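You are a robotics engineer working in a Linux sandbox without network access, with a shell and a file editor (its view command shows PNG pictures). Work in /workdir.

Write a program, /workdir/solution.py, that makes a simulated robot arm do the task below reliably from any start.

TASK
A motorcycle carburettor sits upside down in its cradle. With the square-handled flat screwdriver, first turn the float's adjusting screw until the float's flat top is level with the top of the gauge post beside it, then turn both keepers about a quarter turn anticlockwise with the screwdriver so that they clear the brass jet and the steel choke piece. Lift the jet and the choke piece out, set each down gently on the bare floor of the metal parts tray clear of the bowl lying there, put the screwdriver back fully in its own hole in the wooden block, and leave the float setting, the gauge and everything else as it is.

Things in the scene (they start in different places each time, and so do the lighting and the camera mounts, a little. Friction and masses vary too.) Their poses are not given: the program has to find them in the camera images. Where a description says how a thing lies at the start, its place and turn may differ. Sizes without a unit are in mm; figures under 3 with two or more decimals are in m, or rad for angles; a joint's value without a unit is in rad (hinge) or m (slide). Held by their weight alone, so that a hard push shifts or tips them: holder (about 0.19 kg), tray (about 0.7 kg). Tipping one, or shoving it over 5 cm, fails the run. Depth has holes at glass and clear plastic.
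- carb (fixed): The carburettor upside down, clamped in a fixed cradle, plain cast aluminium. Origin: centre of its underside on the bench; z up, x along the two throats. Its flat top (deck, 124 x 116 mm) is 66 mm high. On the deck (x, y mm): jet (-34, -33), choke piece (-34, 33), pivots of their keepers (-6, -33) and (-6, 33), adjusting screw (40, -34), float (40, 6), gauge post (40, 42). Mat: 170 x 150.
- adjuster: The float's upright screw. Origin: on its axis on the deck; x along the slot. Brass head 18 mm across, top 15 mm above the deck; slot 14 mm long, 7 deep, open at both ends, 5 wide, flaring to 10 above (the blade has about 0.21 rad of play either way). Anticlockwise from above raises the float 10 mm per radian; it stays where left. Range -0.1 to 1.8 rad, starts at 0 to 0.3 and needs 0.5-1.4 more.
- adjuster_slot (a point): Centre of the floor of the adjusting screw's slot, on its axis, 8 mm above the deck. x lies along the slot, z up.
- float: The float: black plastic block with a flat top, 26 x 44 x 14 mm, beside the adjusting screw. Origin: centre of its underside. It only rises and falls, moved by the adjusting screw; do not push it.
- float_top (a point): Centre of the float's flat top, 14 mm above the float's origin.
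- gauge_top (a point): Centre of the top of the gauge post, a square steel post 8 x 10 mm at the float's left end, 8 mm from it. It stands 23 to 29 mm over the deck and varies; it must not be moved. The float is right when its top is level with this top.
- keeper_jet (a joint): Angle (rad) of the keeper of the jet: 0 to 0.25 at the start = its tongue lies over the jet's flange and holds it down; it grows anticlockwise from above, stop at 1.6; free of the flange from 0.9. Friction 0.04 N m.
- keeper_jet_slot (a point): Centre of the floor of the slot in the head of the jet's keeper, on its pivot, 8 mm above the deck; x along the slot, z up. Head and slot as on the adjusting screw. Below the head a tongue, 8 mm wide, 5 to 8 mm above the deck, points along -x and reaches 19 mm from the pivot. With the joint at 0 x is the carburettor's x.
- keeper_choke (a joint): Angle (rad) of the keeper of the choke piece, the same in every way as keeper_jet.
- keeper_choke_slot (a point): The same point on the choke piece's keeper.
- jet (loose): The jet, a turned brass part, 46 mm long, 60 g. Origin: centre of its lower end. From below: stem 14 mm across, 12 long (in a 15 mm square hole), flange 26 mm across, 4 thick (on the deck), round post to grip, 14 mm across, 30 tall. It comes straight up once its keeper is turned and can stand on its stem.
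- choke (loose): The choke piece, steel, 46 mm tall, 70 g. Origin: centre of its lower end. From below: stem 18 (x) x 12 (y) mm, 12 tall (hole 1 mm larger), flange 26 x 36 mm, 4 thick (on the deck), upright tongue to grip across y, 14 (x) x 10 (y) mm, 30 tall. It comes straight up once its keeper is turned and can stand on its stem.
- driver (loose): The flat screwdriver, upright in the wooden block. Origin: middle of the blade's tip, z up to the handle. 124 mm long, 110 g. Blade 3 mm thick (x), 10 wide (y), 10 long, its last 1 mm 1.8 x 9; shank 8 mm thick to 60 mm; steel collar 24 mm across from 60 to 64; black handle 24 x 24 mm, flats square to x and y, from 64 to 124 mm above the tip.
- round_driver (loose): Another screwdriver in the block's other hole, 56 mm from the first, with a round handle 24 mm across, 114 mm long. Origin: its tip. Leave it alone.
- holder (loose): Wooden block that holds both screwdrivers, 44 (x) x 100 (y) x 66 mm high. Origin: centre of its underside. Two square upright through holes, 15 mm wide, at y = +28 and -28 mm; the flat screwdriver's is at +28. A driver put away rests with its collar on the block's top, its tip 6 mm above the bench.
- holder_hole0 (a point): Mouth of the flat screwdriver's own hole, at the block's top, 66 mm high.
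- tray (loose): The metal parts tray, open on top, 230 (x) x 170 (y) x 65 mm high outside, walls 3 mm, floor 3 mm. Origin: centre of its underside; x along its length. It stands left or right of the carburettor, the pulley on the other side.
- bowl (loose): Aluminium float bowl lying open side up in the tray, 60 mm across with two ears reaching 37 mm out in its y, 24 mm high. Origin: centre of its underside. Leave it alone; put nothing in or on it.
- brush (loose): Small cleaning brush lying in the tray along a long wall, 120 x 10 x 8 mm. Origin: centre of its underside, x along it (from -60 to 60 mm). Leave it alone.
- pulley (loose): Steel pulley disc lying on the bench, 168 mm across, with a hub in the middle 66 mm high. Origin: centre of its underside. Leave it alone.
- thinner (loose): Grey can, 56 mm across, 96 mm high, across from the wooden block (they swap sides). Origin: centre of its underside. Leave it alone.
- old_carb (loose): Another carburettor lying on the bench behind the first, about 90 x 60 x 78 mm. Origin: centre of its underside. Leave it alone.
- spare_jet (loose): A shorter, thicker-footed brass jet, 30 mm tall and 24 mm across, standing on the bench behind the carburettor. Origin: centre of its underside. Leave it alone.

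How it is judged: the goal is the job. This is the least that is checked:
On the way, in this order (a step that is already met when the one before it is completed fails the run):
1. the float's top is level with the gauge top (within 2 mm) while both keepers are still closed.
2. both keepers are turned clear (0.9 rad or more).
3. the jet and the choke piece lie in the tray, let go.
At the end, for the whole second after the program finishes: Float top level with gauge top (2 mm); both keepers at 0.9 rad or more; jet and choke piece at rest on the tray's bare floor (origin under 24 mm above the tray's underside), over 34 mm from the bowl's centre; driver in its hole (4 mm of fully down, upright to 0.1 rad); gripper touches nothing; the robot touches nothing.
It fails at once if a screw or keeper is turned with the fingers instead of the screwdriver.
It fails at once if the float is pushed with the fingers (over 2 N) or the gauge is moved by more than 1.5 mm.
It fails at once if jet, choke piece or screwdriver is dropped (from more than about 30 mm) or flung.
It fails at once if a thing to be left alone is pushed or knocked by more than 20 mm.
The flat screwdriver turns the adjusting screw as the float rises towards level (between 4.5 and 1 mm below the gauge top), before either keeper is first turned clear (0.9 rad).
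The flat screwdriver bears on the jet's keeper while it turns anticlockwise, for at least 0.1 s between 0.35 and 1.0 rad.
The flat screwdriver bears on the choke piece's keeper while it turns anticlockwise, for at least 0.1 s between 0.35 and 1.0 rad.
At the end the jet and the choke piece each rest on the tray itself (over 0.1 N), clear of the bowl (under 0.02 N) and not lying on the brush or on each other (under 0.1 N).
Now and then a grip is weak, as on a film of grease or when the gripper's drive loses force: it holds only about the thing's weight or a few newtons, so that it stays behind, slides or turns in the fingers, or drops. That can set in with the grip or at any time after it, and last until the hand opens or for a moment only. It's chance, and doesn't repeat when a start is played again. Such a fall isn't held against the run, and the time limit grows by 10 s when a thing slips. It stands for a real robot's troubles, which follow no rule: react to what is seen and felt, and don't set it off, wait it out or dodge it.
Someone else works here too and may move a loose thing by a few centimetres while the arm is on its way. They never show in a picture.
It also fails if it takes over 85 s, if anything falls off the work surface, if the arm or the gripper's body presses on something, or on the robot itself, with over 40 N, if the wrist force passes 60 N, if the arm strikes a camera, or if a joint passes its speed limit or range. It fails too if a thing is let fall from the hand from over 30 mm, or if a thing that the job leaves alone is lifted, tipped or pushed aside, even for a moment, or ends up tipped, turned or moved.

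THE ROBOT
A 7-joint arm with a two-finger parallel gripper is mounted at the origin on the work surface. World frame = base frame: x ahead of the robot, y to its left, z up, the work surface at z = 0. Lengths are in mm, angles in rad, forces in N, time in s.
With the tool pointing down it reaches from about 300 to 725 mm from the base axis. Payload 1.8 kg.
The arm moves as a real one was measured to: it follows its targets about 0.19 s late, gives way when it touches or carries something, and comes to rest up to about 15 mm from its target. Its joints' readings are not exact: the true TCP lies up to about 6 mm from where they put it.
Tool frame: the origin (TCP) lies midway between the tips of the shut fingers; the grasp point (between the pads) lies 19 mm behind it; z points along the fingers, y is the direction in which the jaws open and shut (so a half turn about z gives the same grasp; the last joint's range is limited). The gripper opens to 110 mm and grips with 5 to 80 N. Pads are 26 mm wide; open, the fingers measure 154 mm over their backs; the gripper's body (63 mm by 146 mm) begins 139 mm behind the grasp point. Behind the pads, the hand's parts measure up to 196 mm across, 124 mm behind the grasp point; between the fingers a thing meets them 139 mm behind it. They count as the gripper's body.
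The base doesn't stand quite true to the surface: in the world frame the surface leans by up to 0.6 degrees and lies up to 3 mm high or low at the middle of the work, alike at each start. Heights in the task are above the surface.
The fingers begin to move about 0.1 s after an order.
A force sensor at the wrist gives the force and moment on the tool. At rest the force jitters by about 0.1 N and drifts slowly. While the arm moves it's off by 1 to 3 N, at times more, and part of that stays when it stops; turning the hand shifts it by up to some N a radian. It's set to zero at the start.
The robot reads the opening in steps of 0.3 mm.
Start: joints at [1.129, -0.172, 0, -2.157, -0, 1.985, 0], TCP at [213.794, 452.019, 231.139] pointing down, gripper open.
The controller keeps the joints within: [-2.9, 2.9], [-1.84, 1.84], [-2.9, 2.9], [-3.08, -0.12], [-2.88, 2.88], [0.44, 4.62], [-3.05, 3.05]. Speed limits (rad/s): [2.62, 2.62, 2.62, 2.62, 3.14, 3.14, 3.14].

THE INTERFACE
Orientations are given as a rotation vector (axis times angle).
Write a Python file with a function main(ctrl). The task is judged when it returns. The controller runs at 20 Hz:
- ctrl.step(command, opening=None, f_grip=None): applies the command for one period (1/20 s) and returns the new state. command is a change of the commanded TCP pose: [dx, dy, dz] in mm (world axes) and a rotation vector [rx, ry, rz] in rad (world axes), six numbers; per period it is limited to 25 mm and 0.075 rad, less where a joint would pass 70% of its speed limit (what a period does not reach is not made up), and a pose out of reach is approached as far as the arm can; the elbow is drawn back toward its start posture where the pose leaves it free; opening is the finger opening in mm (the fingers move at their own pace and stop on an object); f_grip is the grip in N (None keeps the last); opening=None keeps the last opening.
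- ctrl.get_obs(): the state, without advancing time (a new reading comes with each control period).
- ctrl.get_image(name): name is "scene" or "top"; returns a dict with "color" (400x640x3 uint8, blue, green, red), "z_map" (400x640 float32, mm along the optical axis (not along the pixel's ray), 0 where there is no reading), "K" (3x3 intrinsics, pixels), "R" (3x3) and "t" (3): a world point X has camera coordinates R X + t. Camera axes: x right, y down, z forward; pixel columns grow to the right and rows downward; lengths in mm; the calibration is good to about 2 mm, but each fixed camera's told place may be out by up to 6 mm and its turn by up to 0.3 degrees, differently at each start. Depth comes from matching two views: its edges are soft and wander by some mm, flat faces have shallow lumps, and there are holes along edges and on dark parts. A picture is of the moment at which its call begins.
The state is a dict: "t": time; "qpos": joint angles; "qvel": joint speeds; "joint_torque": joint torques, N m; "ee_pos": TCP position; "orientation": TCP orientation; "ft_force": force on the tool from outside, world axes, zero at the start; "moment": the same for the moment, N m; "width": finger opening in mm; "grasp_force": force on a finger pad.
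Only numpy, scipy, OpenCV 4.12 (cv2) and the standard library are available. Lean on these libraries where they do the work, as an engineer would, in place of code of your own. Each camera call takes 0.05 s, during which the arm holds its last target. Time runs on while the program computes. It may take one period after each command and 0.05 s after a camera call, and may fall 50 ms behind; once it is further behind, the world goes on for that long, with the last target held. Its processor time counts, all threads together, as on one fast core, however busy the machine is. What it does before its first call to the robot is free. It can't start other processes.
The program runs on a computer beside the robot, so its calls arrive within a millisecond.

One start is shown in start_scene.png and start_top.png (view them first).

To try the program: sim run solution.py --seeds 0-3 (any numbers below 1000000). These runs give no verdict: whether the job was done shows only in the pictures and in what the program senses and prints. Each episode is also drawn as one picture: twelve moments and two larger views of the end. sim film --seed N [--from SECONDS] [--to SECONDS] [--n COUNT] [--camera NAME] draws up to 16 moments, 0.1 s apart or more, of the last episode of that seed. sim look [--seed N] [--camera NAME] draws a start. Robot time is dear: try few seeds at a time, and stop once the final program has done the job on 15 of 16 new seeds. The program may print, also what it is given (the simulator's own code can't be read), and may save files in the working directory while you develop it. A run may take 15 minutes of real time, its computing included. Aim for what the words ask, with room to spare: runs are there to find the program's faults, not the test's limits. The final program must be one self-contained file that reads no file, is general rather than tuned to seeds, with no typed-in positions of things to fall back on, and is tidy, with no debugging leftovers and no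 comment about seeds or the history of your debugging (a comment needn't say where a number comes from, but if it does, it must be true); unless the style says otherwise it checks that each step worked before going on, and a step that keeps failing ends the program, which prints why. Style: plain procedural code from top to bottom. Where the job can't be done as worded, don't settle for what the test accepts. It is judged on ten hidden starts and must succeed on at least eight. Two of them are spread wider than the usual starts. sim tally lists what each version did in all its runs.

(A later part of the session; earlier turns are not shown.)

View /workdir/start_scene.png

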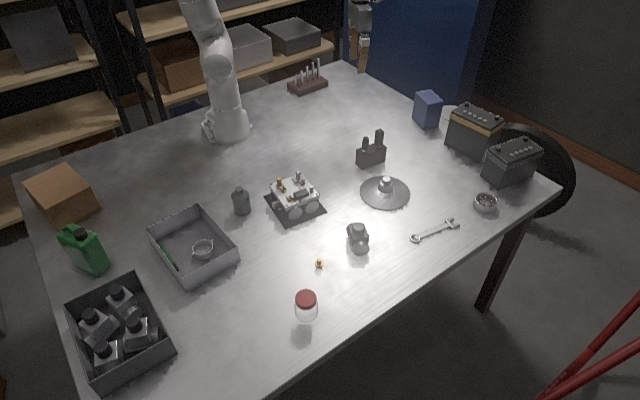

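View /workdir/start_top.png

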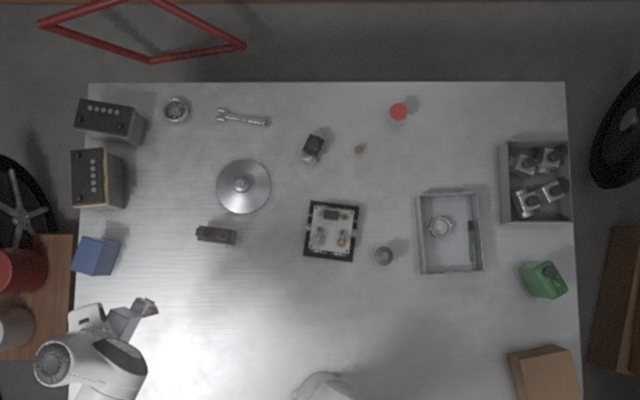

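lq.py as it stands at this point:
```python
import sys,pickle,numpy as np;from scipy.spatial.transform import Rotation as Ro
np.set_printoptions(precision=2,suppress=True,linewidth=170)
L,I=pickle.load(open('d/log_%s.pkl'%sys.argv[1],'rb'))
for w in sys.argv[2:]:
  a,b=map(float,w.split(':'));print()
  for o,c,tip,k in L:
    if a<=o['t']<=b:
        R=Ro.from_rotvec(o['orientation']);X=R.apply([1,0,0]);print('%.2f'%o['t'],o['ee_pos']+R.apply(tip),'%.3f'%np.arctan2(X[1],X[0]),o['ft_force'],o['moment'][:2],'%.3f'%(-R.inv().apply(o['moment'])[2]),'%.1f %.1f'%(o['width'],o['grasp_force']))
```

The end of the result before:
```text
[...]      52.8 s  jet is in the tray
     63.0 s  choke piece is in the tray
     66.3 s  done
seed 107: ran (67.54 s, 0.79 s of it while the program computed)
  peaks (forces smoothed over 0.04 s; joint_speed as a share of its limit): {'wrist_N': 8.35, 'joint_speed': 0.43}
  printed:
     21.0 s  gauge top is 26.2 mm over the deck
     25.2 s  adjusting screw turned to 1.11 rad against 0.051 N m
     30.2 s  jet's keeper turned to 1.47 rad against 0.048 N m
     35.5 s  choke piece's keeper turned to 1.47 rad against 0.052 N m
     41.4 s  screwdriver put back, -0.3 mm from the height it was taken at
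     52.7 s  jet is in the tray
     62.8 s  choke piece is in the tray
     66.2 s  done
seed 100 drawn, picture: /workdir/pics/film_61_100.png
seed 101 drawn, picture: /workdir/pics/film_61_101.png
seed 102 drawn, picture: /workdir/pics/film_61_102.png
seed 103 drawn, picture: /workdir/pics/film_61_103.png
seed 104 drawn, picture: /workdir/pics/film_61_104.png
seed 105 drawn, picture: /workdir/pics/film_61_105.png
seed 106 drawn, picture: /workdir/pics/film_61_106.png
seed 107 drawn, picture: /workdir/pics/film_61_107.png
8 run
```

```bash
cd /workdir && cat > mont.py <<'EOF'
import cv2,sys,numpy as np
T=[]
for f in sys.argv[2:]:
    im=cv2.imread(f);a=im[800:1030,90:500];b=im[800:1030,740:1090]
    t=cv2.resize(np.hstack([a,b]),None,fx=1.3,fy=1.3,interpolation=cv2.INTER_CUBIC);cv2.putText(t,f[-8:-4],(5,20),0,.7,(0,255,255),2);T.append(t)
while len(T)%2:T.append(T[0]*0)
cv2.imwrite(sys.argv[1],np.vstack([np.hstack(T[i:i+2]) for i in range(0,len(T),2)]))
EOF
python3 mont.py a.png pics/film_61_10?.png; sim film --seed 104 --from 36 --to 46 --n 16; sim tally | tail -4
```

View /workdir/a.png

```text
picture: /workdir/pics/part_1_104.png
version 15, dev_part.py: 2 runs, on seeds 33-34; peak wrist force 10 N, highest fall 125 mm, largest shift of a thing to be left alone 0 mm
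version 16, dev_part.py: 1 runs, on seeds 33; peak wrist force 8 N, highest fall 97 mm, largest shift of a thing to be left alone 0 mm
version 17, dev_part.py: 1 runs, on seeds 33; peak wrist force 7 N, highest fall 97 mm, largest shift of a thing to be left alone 4 mm
version 18, solution.py as it stands: 8 runs, on seeds 100-107; peak wrist force 10 N, highest fall 0 mm, largest shift of a thing to be left alone 2 mm
```

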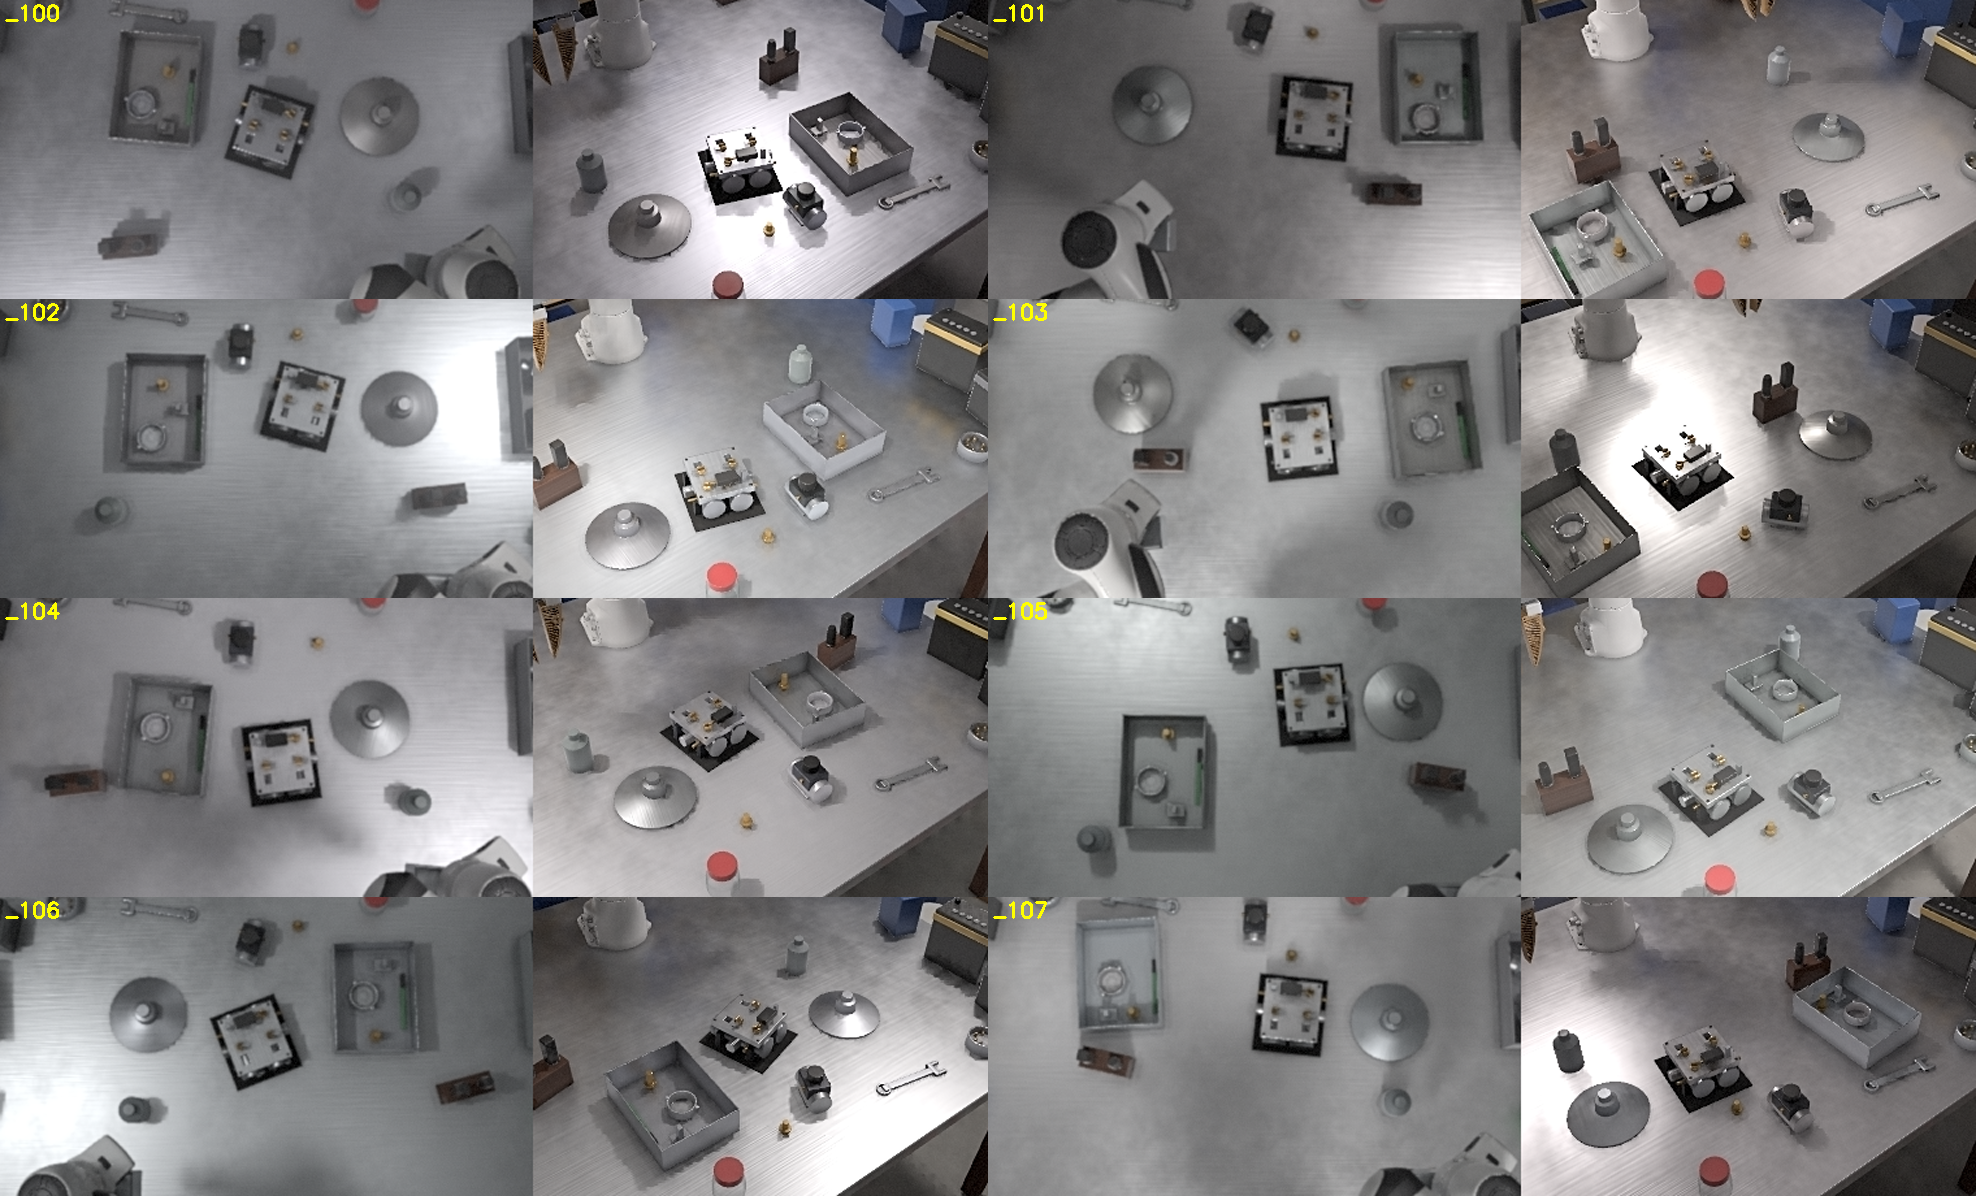

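View /workdir/pics/part_1_104.png

```bash
cd /workdir && python3 lq.py 3244 38.6:41.8 | awk 'NR%2==0'; python3 lq.py 3244 4:6.2 | awk 'NR%2==0'; cat solution.py wrap.py > dev.py; sim run dev.py --seeds 104; sim tally | tail -2
```

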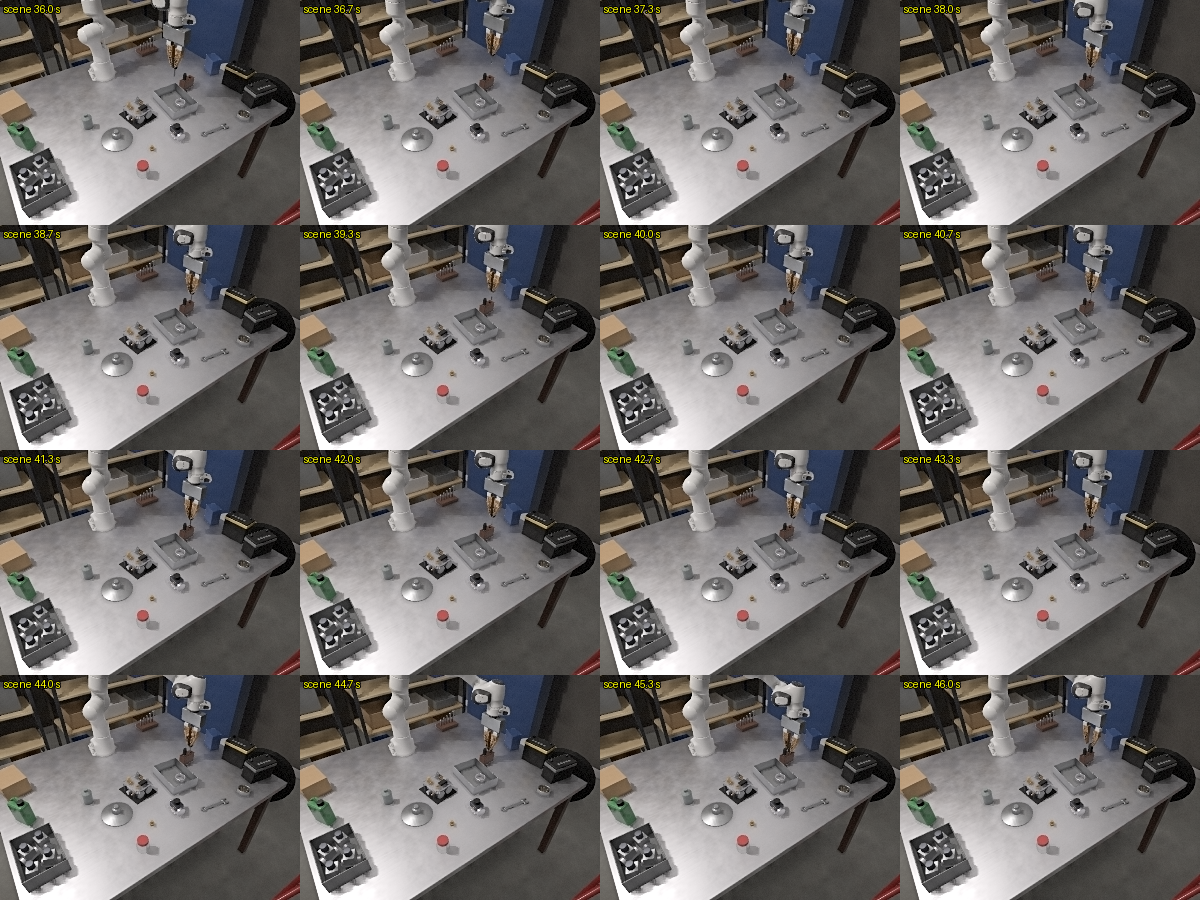

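```text
38.60 [472.04 350.92  81.15] 1.374 [-0.84 -1.24 -2.77] [-0.   -0.01] -0.005 21.9 50.0
38.70 [472.32 351.6   74.71] 1.374 [ 0.24 -0.55 -2.77] [ 0.02 -0.02] -0.007 21.9 50.0
38.80 [472.62 351.67  74.61] 1.374 [ 0.15  0.14 -1.49] [ 0.06 -0.09] -0.006 21.9 50.0
38.90 [472.96 351.73  75.11] 1.374 [ 0.14 -0.22 -1.14] [ 0.01 -0.04] 0.000 21.9 50.0
39.00 [473.29 351.86  75.13] 1.374 [ 0.03 -0.26 -1.43] [ 0.01 -0.04] -0.005 21.9 50.0
39.10 [473.35 351.74  75.07] 1.374 [ 0.08  0.12 -1.21] [-0.   -0.02] 0.002 21.9 50.0
39.20 [473.44 351.75  75.02] 1.374 [-0.05  0.26 -1.36] [-0.01 -0.01] -0.003 21.9 50.0
39.30 [473.53 351.99  75.01] 1.374 [-0.34 -0.05 -1.13] [-0.01 -0.  ] 0.002 21.9 50.0
39.40 [473.46 352.02  74.95] 1.374 [-0.31 -0.14 -1.19] [-0.02  0.01] -0.002 21.9 50.0
39.50 [473.36 352.13  74.9 ] 1.374 [-0.04  0.13 -1.61] [-0.01 -0.01] -0.001 21.9 50.0
39.60 [473.21 352.25  74.83] 1.374 [ 0.05 -0.04 -1.67] [-0.02 -0.  ] 0.007 21.9 50.0
39.70 [473.44 352.37  74.49] 1.374 [ 0.2   0.09 -0.64] [-0.02 -0.02] 0.000 21.9 50.0
39.80 [474.03 352.71  71.93] 1.374 [-0.35 -0.32 -0.51] [-0.01 -0.02] -0.003 21.9 50.0
39.90 [473.73 352.71  67.84] 1.374 [-0.59 -0.24 -1.03] [-0.03 -0.01] -0.004 21.9 50.0
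40.00 [473.5  352.56  62.96] 1.374 [-0.03 -0.82 -0.7 ] [-0.03  0.  ] -0.003 21.9 50.0
40.10 [473.47 352.57  58.09] 1.374 [-0.12 -0.1  -0.74] [-0.02 -0.01] -0.005 21.9 50.0
40.20 [473.46 352.58  53.47] 1.374 [-0.19 -0.26 -1.45] [-0.02 -0.  ] -0.000 21.9 50.0
40.30 [473.52 352.62  49.03] 1.374 [-0.33 -0.37 -1.11] [-0.02 -0.  ] 0.000 21.9 50.0
40.40 [473.5  352.63  44.61] 1.374 [-0.08 -0.2  -1.33] [-0.02 -0.  ] -0.004 21.9 50.0
40.50 [473.49 352.67  40.17] 1.374 [-0.42 -0.02 -0.99] [-0.02 -0.01] -0.003 21.9 50.0
40.60 [473.48 352.65  35.68] 1.374 [ 0.04 -1.13 -1.69] [-0.02 -0.  ] -0.001 21.9 50.0
40.70 [473.48 352.68  31.23] 1.374 [-0.09 -0.24 -1.34] [-0.01 -0.01] -0.000 21.9 50.0
40.80 [473.48 352.69  26.73] 1.374 [-0.18  0.09 -1.41] [-0.02 -0.01] -0.000 21.9 50.0
40.90 [473.44 352.71  22.24] 1.374 [ 0.13 -0.61 -1.4 ] [-0.02 -0.01] -0.004 21.9 50.0
41.00 [473.4  352.72  17.72] 1.374 [ 0.02 -0.39 -1.03] [-0.01 -0.  ] -0.006 21.9 50.0
41.10 [473.42 352.71  13.23] 1.374 [-0.22 -0.38 -1.01] [-0.02 -0.  ] -0.005 21.9 50.0
41.20 [473.39 352.73   8.74] 1.374 [-0.66 -0.81 -0.68] [-0.01 -0.  ] -0.001 21.9 50.0
41.30 [473.41 352.74   4.26] 1.374 [-0.42 -0.29 -1.15] [-0.01 -0.01] -0.005 21.9 50.0
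41.40 [474.29 353.51   2.88] 1.374 [-0.75 -0.52  2.07] [-0.11  0.12] -0.002 21.9 50.0
41.50 [474.69 353.8    2.82] 1.374 [-1.47 -0.91  5.63] [-0.27  0.26] -0.007 21.9 50.0
41.60 [474.4  353.91   3.1 ] 1.374 [-0.29 -0.22 -0.31] [0.   0.04] -0.002 28.0 0.0
41.70 [474.71 353.12   3.01] 1.374 [ 0.12 -0.31 -0.24] [-0.02 -0.04] 0.002 35.9 0.0
41.80 [474.38 353.52   2.99] 1.374 [-0.27 -0.16  0.14] [-0.02  0.01] -0.007 43.8 0.0
4.00 [468.12 354.47  78.82] 1.376 [-0.13 -0.02 -0.34] [-0.02  0.01] 0.002 46.1 0.0
4.10 [467.95 354.67  78.79] 1.377 [-0.09 -0.25 -0.3 ] [-0.03  0.01] -0.005 44.7 0.0
4.20 [467.9  354.7   78.75] 1.377 [-0.04 -0.36 -0.21] [-0.03 -0.01] -0.009 41.2 0.0
4.30 [467.71 354.91  78.71] 1.376 [-0.04 -0.27  0.12] [-0.01 -0.02] -0.004 37.1 0.0
4.40 [467.64 354.96  78.66] 1.376 [ 0.14 -0.41  0.1 ] [-0.02 -0.11] -0.001 33.3 0.2
4.50 [468.02 354.76  78.69] 1.376 [-1.69 -0.21  0.01] [-0.04  0.21] 0.007 29.2 0.0
4.60 [472.81 355.23  79.14] 1.374 [1.44 0.89 0.69] [ 0.12 -0.34] -0.003 25.1 0.0
4.70 [473.9  354.04  79.14] 1.373 [ 0.2   0.14 -0.  ] [ 0.01 -0.02] -0.003 21.9 50.0
4.80 [473.65 354.37  79.12] 1.374 [-0.01 -0.37  0.82] [-0.17 -0.11] -0.001 21.9 50.0
4.90 [473.33 355.2    3.11] 1.375 [-0.18 -0.42  1.31] [-0.15 -0.06] -0.004 21.9 50.0
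5.00 [473.47 355.29   3.23] 1.377 [-0.35 -0.3  -1.28] [-0.    0.01] 0.004 21.9 50.0
5.10 [473.38 355.72   5.12] 1.377 [ 0.26  0.07 -2.43] [-0.04  0.01] 0.001 21.9 50.0
5.20 [473.77 355.8   12.85] 1.377 [ 0.13  0.5  -2.71] [-0.03  0.  ] -0.002 21.9 50.0
5.30 [474.18 356.08  26.29] 1.377 [ 0.06  0.43 -1.8 ] [-0.02 -0.  ] -0.005 21.9 50.0
5.40 [474.51 356.46  42.15] 1.377 [-1.53  0.13 -2.1 ] [-0.02  0.01] -0.001 21.9 50.0
5.50 [474.79 356.53  57.52] 1.377 [-0.32 -0.15 -0.2 ] [-0.02 -0.01] 0.001 21.9 50.0
5.60 [474.5  356.16  68.62] 1.376 [ 0.21 -0.19  0.33] [-0.03  0.  ] 0.001 21.9 50.0
5.70 [474.18 355.75  73.18] 1.376 [-0.74 -0.6  -0.27] [-0.09  0.06] -0.003 21.9 50.0
5.80 [474.3  355.92  73.29] 1.376 [-0.38 -0.49 -1.58] [-0.05  0.03] -0.004 21.9 50.0
5.90 [474.13 355.18  74.03] 1.376 [-0.41 -0.81 -2.13] [-0.04  0.01] 0.003 21.9 50.0
6.00 [474.03 355.29  79.44] 1.376 [-0.3  -0.59 -2.5 ] [-0.05  0.01] -0.004 21.9 50.0
6.10 [474.49 355.87  92.84] 1.376 [-0.5   0.62 -2.61] [-0.03 -0.01] -0.003 21.9 50.0
6.20 [475.13 355.48 113.57] 1.377 [-0.06  0.95 -2.1 ] [0.06 0.01] 0.006 21.9 50.0
seed 104: ran (68.18 s, 0.78 s of it while the program computed)
  peaks (forces smoothed over 0.04 s; joint_speed as a share of its limit): {'wrist_N': 9.52, 'joint_speed': 0.48}
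  printed:
     20.5 s  gauge top is 26.3 mm over the deck
     24.6 s  adjusting screw turned to 1.12 rad against 0.056 N m
     29.5 s  jet's keeper turned to 1.47 rad against 0.054 N m
     34.6 s  choke piece's keeper turned to 1.47 rad against 0.056 N m
     43.1 s  screwdriver put back, -0.3 mm from the height it was taken at
     54.2 s  jet is in the tray
     63.6 s  choke piece is in the tray
     66.8 s  done
    log 3206
seed 104 drawn, picture: /workdir/pics/film_62_104.png
1 run
version 18, solution.py as it stands: 8 runs, on seeds 100-107; peak wrist force 10 N, highest fall 0 mm, largest shift of a thing to be left alone 2 mm
version 19, dev.py: 1 runs, on seeds 104; peak wrist force 10 N, highest fall 0 mm, largest shift of a thing to be left alone 0 mm
```

```bash
cd /workdir && python3 lq.py 3206 37.8:43.3 | awk 'NR%2==0'; python3 lq.py 3206 3.5:6.2 | awk 'NR%2==0'; python3 - <<'EOF'
import pickle,numpy as np
L,I=pickle.load(open('/workdir/d/log_3206.pkl','rb'))
p=None
for o,c,tip,k in L:
    if p is None or (tip!=p).any(): print(round(o['t'],2),tip);p=tip
EOF
```

```text
37.82 [437.67 421.71  77.39] 1.675 [ 0.23  0.31 -2.98] [-0.02 -0.03] 0.015 21.9 50.0
37.92 [437.89 421.74  73.53] 1.675 [-0.56 -0.02 -1.92] [-0.19  0.09] 0.012 21.9 50.0
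38.02 [438.36 421.8   74.03] 1.675 [ 0.51  1.21 -0.87] [ 0.06 -0.13] 0.012 21.9 50.0
38.12 [438.65 421.92  74.2 ] 1.676 [ 0.14  0.52 -1.56] [-0.02 -0.04] 0.016 21.9 50.0
38.22 [438.95 421.78  74.09] 1.676 [ 0.    0.4  -1.39] [-0.04 -0.01] 0.005 21.9 50.0
38.32 [439.23 421.91  74.07] 1.675 [-0.07  0.54 -1.43] [-0.06  0.01] 0.010 21.9 50.0
38.42 [439.15 421.98  74.01] 1.676 [ 0.01  0.55 -1.29] [-0.03 -0.02] 0.009 21.9 50.0
38.52 [439.37 422.35  74.06] 1.676 [-0.13  0.77 -1.2 ] [-0.03 -0.02] 0.004 21.9 50.0
38.62 [439.51 422.73  74.08] 1.676 [-0.02  0.69 -0.99] [-0.01 -0.04] 0.007 21.9 50.0
38.72 [439.45 422.79  74.11] 1.676 [ 0.04  0.77 -0.98] [-0.03 -0.03] 0.005 21.9 50.0
38.82 [439.31 422.94  74.15] 1.676 [ 0.05  1.19 -0.56] [ 0.01 -0.06] 0.015 21.9 50.0
38.92 [439.48 423.1   72.85] 1.675 [ 0.35  0.53 -1.2 ] [-0.04 -0.04] 0.015 21.9 50.0
39.02 [439.6  422.91  69.71] 1.675 [ 0.31  1.22 -0.94] [-0.05 -0.03] 0.006 21.9 50.0
39.12 [438.88 422.99  65.42] 1.675 [ 0.12  1.26 -1.29] [-0.03  0.01] 0.007 21.9 50.0
39.22 [439.08 422.9   61.81] 1.675 [-1.32  0.27  5.08] [-0.2   0.65] 0.023 21.9 50.0
39.32 [439.32 423.2   61.77] 1.676 [-0.96 -0.55  6.59] [-0.62  0.41] 0.023 21.9 50.0
39.42 [439.54 423.43  62.3 ] 1.676 [-0.04  0.37 -0.49] [-0.1   0.02] 0.014 21.9 50.0
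39.52 [440.02 424.17  64.38] 1.675 [ 0.17  0.39 -1.91] [-0.07 -0.02] 0.005 21.9 50.0
39.62 [440.07 425.39  68.55] 1.675 [ 0.59  1.14 -1.11] [-0.07 -0.02] 0.012 21.9 50.0
39.72 [439.5  427.24  72.72] 1.676 [-0.3  1.  -1.2] [-0.    0.01] 0.013 21.9 50.0
39.82 [439.52 428.34  74.84] 1.678 [-0.09  0.77 -1.13] [-0.05  0.03] 0.002 21.9 50.0
39.92 [439.21 429.12  75.06] 1.678 [-0.08  0.55 -1.55] [-0.05  0.02] 0.006 21.9 50.0
40.02 [438.78 428.67  74.86] 1.677 [-0.04  1.   -1.57] [-0.02  0.02] 0.003 21.9 50.0
40.12 [438.67 428.21  74.32] 1.677 [ 0.19  0.7  -0.42] [ 0.01 -0.09] 0.004 21.9 50.0
40.22 [437.56 427.33  71.35] 1.677 [-0.01  0.38 -0.86] [-0.05  0.01] 0.004 21.9 50.0
40.32 [437.6  427.12  67.06] 1.677 [ 0.21  0.54 -0.79] [-0.04 -0.03] 0.011 21.9 50.0
40.42 [437.56 427.33  62.25] 1.677 [-1.62 -1.69 14.4 ] [-0.69  0.68] 0.020 21.9 50.0
40.52 [438.11 427.8   62.23] 1.677 [-1.46 -0.36  6.31] [-0.31  0.53] 0.018 21.9 50.0
40.62 [438.18 427.99  62.83] 1.677 [ 0.1   0.2  -1.24] [-0.03 -0.02] 0.006 21.9 50.0
40.72 [438.45 428.43  64.51] 1.676 [ 0.31  0.91 -1.85] [ 0.02 -0.  ] 0.008 21.9 50.0
40.82 [438.91 426.42  68.46] 1.675 [ 0.44  0.85 -1.74] [0.03 0.  ] 0.012 21.9 50.0
40.92 [439.77 422.02  72.84] 1.675 [ 0.13  0.61 -0.96] [-0.09 -0.03] 0.005 21.9 50.0
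41.02 [440.78 419.84  75.14] 1.675 [ 0.15  0.   -0.7 ] [-0.14 -0.02] 0.010 21.9 50.0
41.12 [440.36 419.53  75.38] 1.676 [ 0.22  0.75 -1.56] [-0.   -0.04] 0.006 21.9 50.0
41.22 [440.23 419.34  75.16] 1.676 [ 0.56  0.99 -1.25] [ 0.01 -0.05] 0.010 21.9 50.0
41.32 [440.27 419.24  75.13] 1.675 [ 0.34  0.66 -0.98] [-0.01 -0.05] 0.015 21.9 50.0
41.42 [439.04 418.12  73.31] 1.675 [-0.33  0.17 -0.81] [-0.04 -0.  ] 0.007 21.9 50.0
41.52 [438.29 417.23  69.46] 1.675 [-0.13  0.12 -0.97] [-0.06  0.  ] 0.006 21.9 50.0
41.62 [438.32 417.36  64.89] 1.675 [-0.    0.25 -0.42] [-0.02 -0.03] 0.016 21.9 50.0
41.72 [438.17 417.12  60.05] 1.675 [-0.35  0.34 -1.44] [-0.04 -0.01] 0.009 21.9 50.0
41.82 [438.46 417.16  55.43] 1.675 [ 0.01  0.31 -1.65] [-0.04 -0.02] 0.016 21.9 50.0
41.92 [438.71 417.44  51.01] 1.675 [ 0.03  0.46 -1.33] [-0.03 -0.02] 0.006 21.9 50.0
42.02 [438.87 417.51  46.65] 1.675 [-0.21  1.29 -1.94] [-0.03 -0.02] 0.013 21.9 50.0
42.12 [439.01 417.64  42.26] 1.675 [-0.48  0.6  -0.68] [-0.04 -0.02] 0.018 21.9 50.0
42.22 [439.11 417.8   37.85] 1.675 [-0.08  0.8  -1.29] [-0.03 -0.01] 0.011 21.9 50.0
42.32 [439.24 417.82  33.4 ] 1.675 [-0.15  0.87 -0.88] [-0.04 -0.02] 0.008 21.9 50.0
42.42 [439.28 417.93  28.92] 1.675 [ 0.46  0.82 -1.61] [-0.04 -0.02] 0.013 21.9 50.0
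42.52 [439.32 417.97  24.42] 1.675 [-0.09  0.59 -0.74] [-0.03 -0.02] 0.012 21.9 50.0
42.62 [439.41 417.96  19.94] 1.675 [-0.16  0.43 -0.78] [-0.04 -0.02] 0.003 21.9 50.0
42.72 [439.32 418.11  15.47] 1.675 [-0.03  0.41 -0.66] [-0.04 -0.02] 0.010 21.9 50.0
42.82 [439.45 418.04  10.99] 1.675 [ 0.54  0.75 -1.15] [-0.04 -0.02] 0.011 21.9 50.0
42.92 [439.48 418.05   6.52] 1.675 [ 0.2   0.62 -1.1 ] [-0.04 -0.01] 0.004 21.9 50.0
43.02 [439.48 418.19   2.32] 1.675 [-3.98 -3.56 20.96] [-1.46  1.54] 0.048 21.9 50.0
43.12 [440.44 418.68   2.3 ] 1.675 [-1.1  -0.35  5.82] [-0.31  0.45] 0.020 21.9 50.0
43.22 [440.44 418.85   2.63] 1.677 [0.05 0.65 0.57] [-0.06 -0.01] 0.016 24.5 0.0
3.52 [437.3  410.24  78.51] 1.675 [-0.02  0.33 -0.12] [-0.07  0.02] 0.008 46.1 0.0
3.62 [437.2  410.73  78.63] 1.675 [0.37 0.49 0.11] [ 0.01 -0.06] 0.006 46.1 0.0
3.72 [436.81 411.15  78.59] 1.676 [-0.19  0.5   0.24] [-0.02  0.01] 0.002 46.1 0.0
3.82 [436.91 411.06  78.6 ] 1.676 [0.04 0.5  0.1 ] [-0.04 -0.03] 0.003 46.1 0.0
3.92 [436.6  411.35  78.54] 1.676 [-0.16  0.47 -0.06] [-0.02 -0.02] 0.008 46.1 0.0
4.02 [436.5  411.45  78.52] 1.676 [-0.23  0.55 -0.27] [-0.03 -0.02] 0.002 46.1 0.0
4.12 [436.58 411.38  78.52] 1.676 [-0.15  0.45 -0.08] [-0.04 -0.03] 0.005 42.9 0.0
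4.22 [436.23 411.71  78.47] 1.676 [-0.41  0.74  0.14] [-0.02 -0.01] 0.005 39.1 0.0
4.32 [436.22 411.71  78.45] 1.677 [-0.29  0.82 -0.03] [-0.02 -0.01] 0.010 35.3 0.0
4.42 [436.33 411.67  78.47] 1.676 [-0.05  0.45 -0.01] [-0.04 -0.03] 0.003 31.2 0.0
4.52 [436.46 411.63  78.52] 1.677 [0.06 0.58 0.  ] [ 0.   -0.11] 0.005 27.2 0.1
4.62 [438.4  411.91  78.76] 1.677 [ 0.8   1.28 -1.03] [ 0.15 -0.16] -0.003 23.4 11.1
4.72 [439.01 412.41  78.64] 1.676 [-0.15  0.63  1.07] [-0.   -0.16] -0.004 21.9 50.0
4.82 [439.46 412.24  78.7 ] 1.676 [ 0.04  0.71 -0.99] [-0.02 -0.04] 0.010 21.9 50.0
4.92 [439.34 412.44   2.69] 1.676 [-0.3   0.34 -0.49] [-0.11 -0.04] 0.003 21.9 50.0
5.02 [439.67 413.38   3.41] 1.677 [-0.3   0.3  -2.45] [-0.06  0.04] 0.003 21.9 50.0
5.12 [441.32 414.17   7.94] 1.677 [ 0.25  0.14 -2.1 ] [-0.1  -0.03] 0.009 21.9 50.0
5.22 [441.6  414.04  18.47] 1.677 [-0.77  0.87 -2.7 ] [-0.07 -0.  ] 0.009 21.9 50.0
5.32 [441.55 414.01  33.24] 1.677 [-1.47 -0.66 -2.84] [-0.16 -0.01] 0.014 21.9 50.0
5.42 [441.86 413.93  49.22] 1.677 [ 0.04 -0.22 -1.5 ] [-0.17 -0.03] 0.020 21.9 50.0
5.52 [441.65 413.73  63.03] 1.677 [-0.08  0.23 -1.38] [-0.05 -0.02] 0.015 21.9 50.0
5.62 [441.15 413.47  71.05] 1.677 [ 0.23  0.55 -0.57] [-0.05 -0.01] -0.000 21.9 50.0
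5.72 [440.79 413.4   72.88] 1.677 [ 0.08  0.76 -0.94] [ 0.04 -0.11] 0.010 21.9 50.0
5.82 [440.64 413.28  72.85] 1.677 [ 0.29  0.66 -1.56] [-0.04 -0.02] 0.010 21.9 50.0
5.92 [440.53 412.72  75.23] 1.677 [ 0.5   0.8  -2.52] [-0.09 -0.01] 0.006 21.9 50.0
6.02 [440.46 413.28  84.33] 1.677 [ 0.08  0.84 -2.59] [-0.06 -0.01] 0.008 21.9 50.0
6.12 [441.06 413.66 101.85] 1.678 [ 0.12 -0.36 -2.86] [-0.   -0.01] -0.000 21.9 50.0
0.97 [0. 0. 0.]
4.87 [ 0.  0. 76.]
15.72 [ 5.55019757  0.         76.        ]
43.52 [0. 0. 0.]
```

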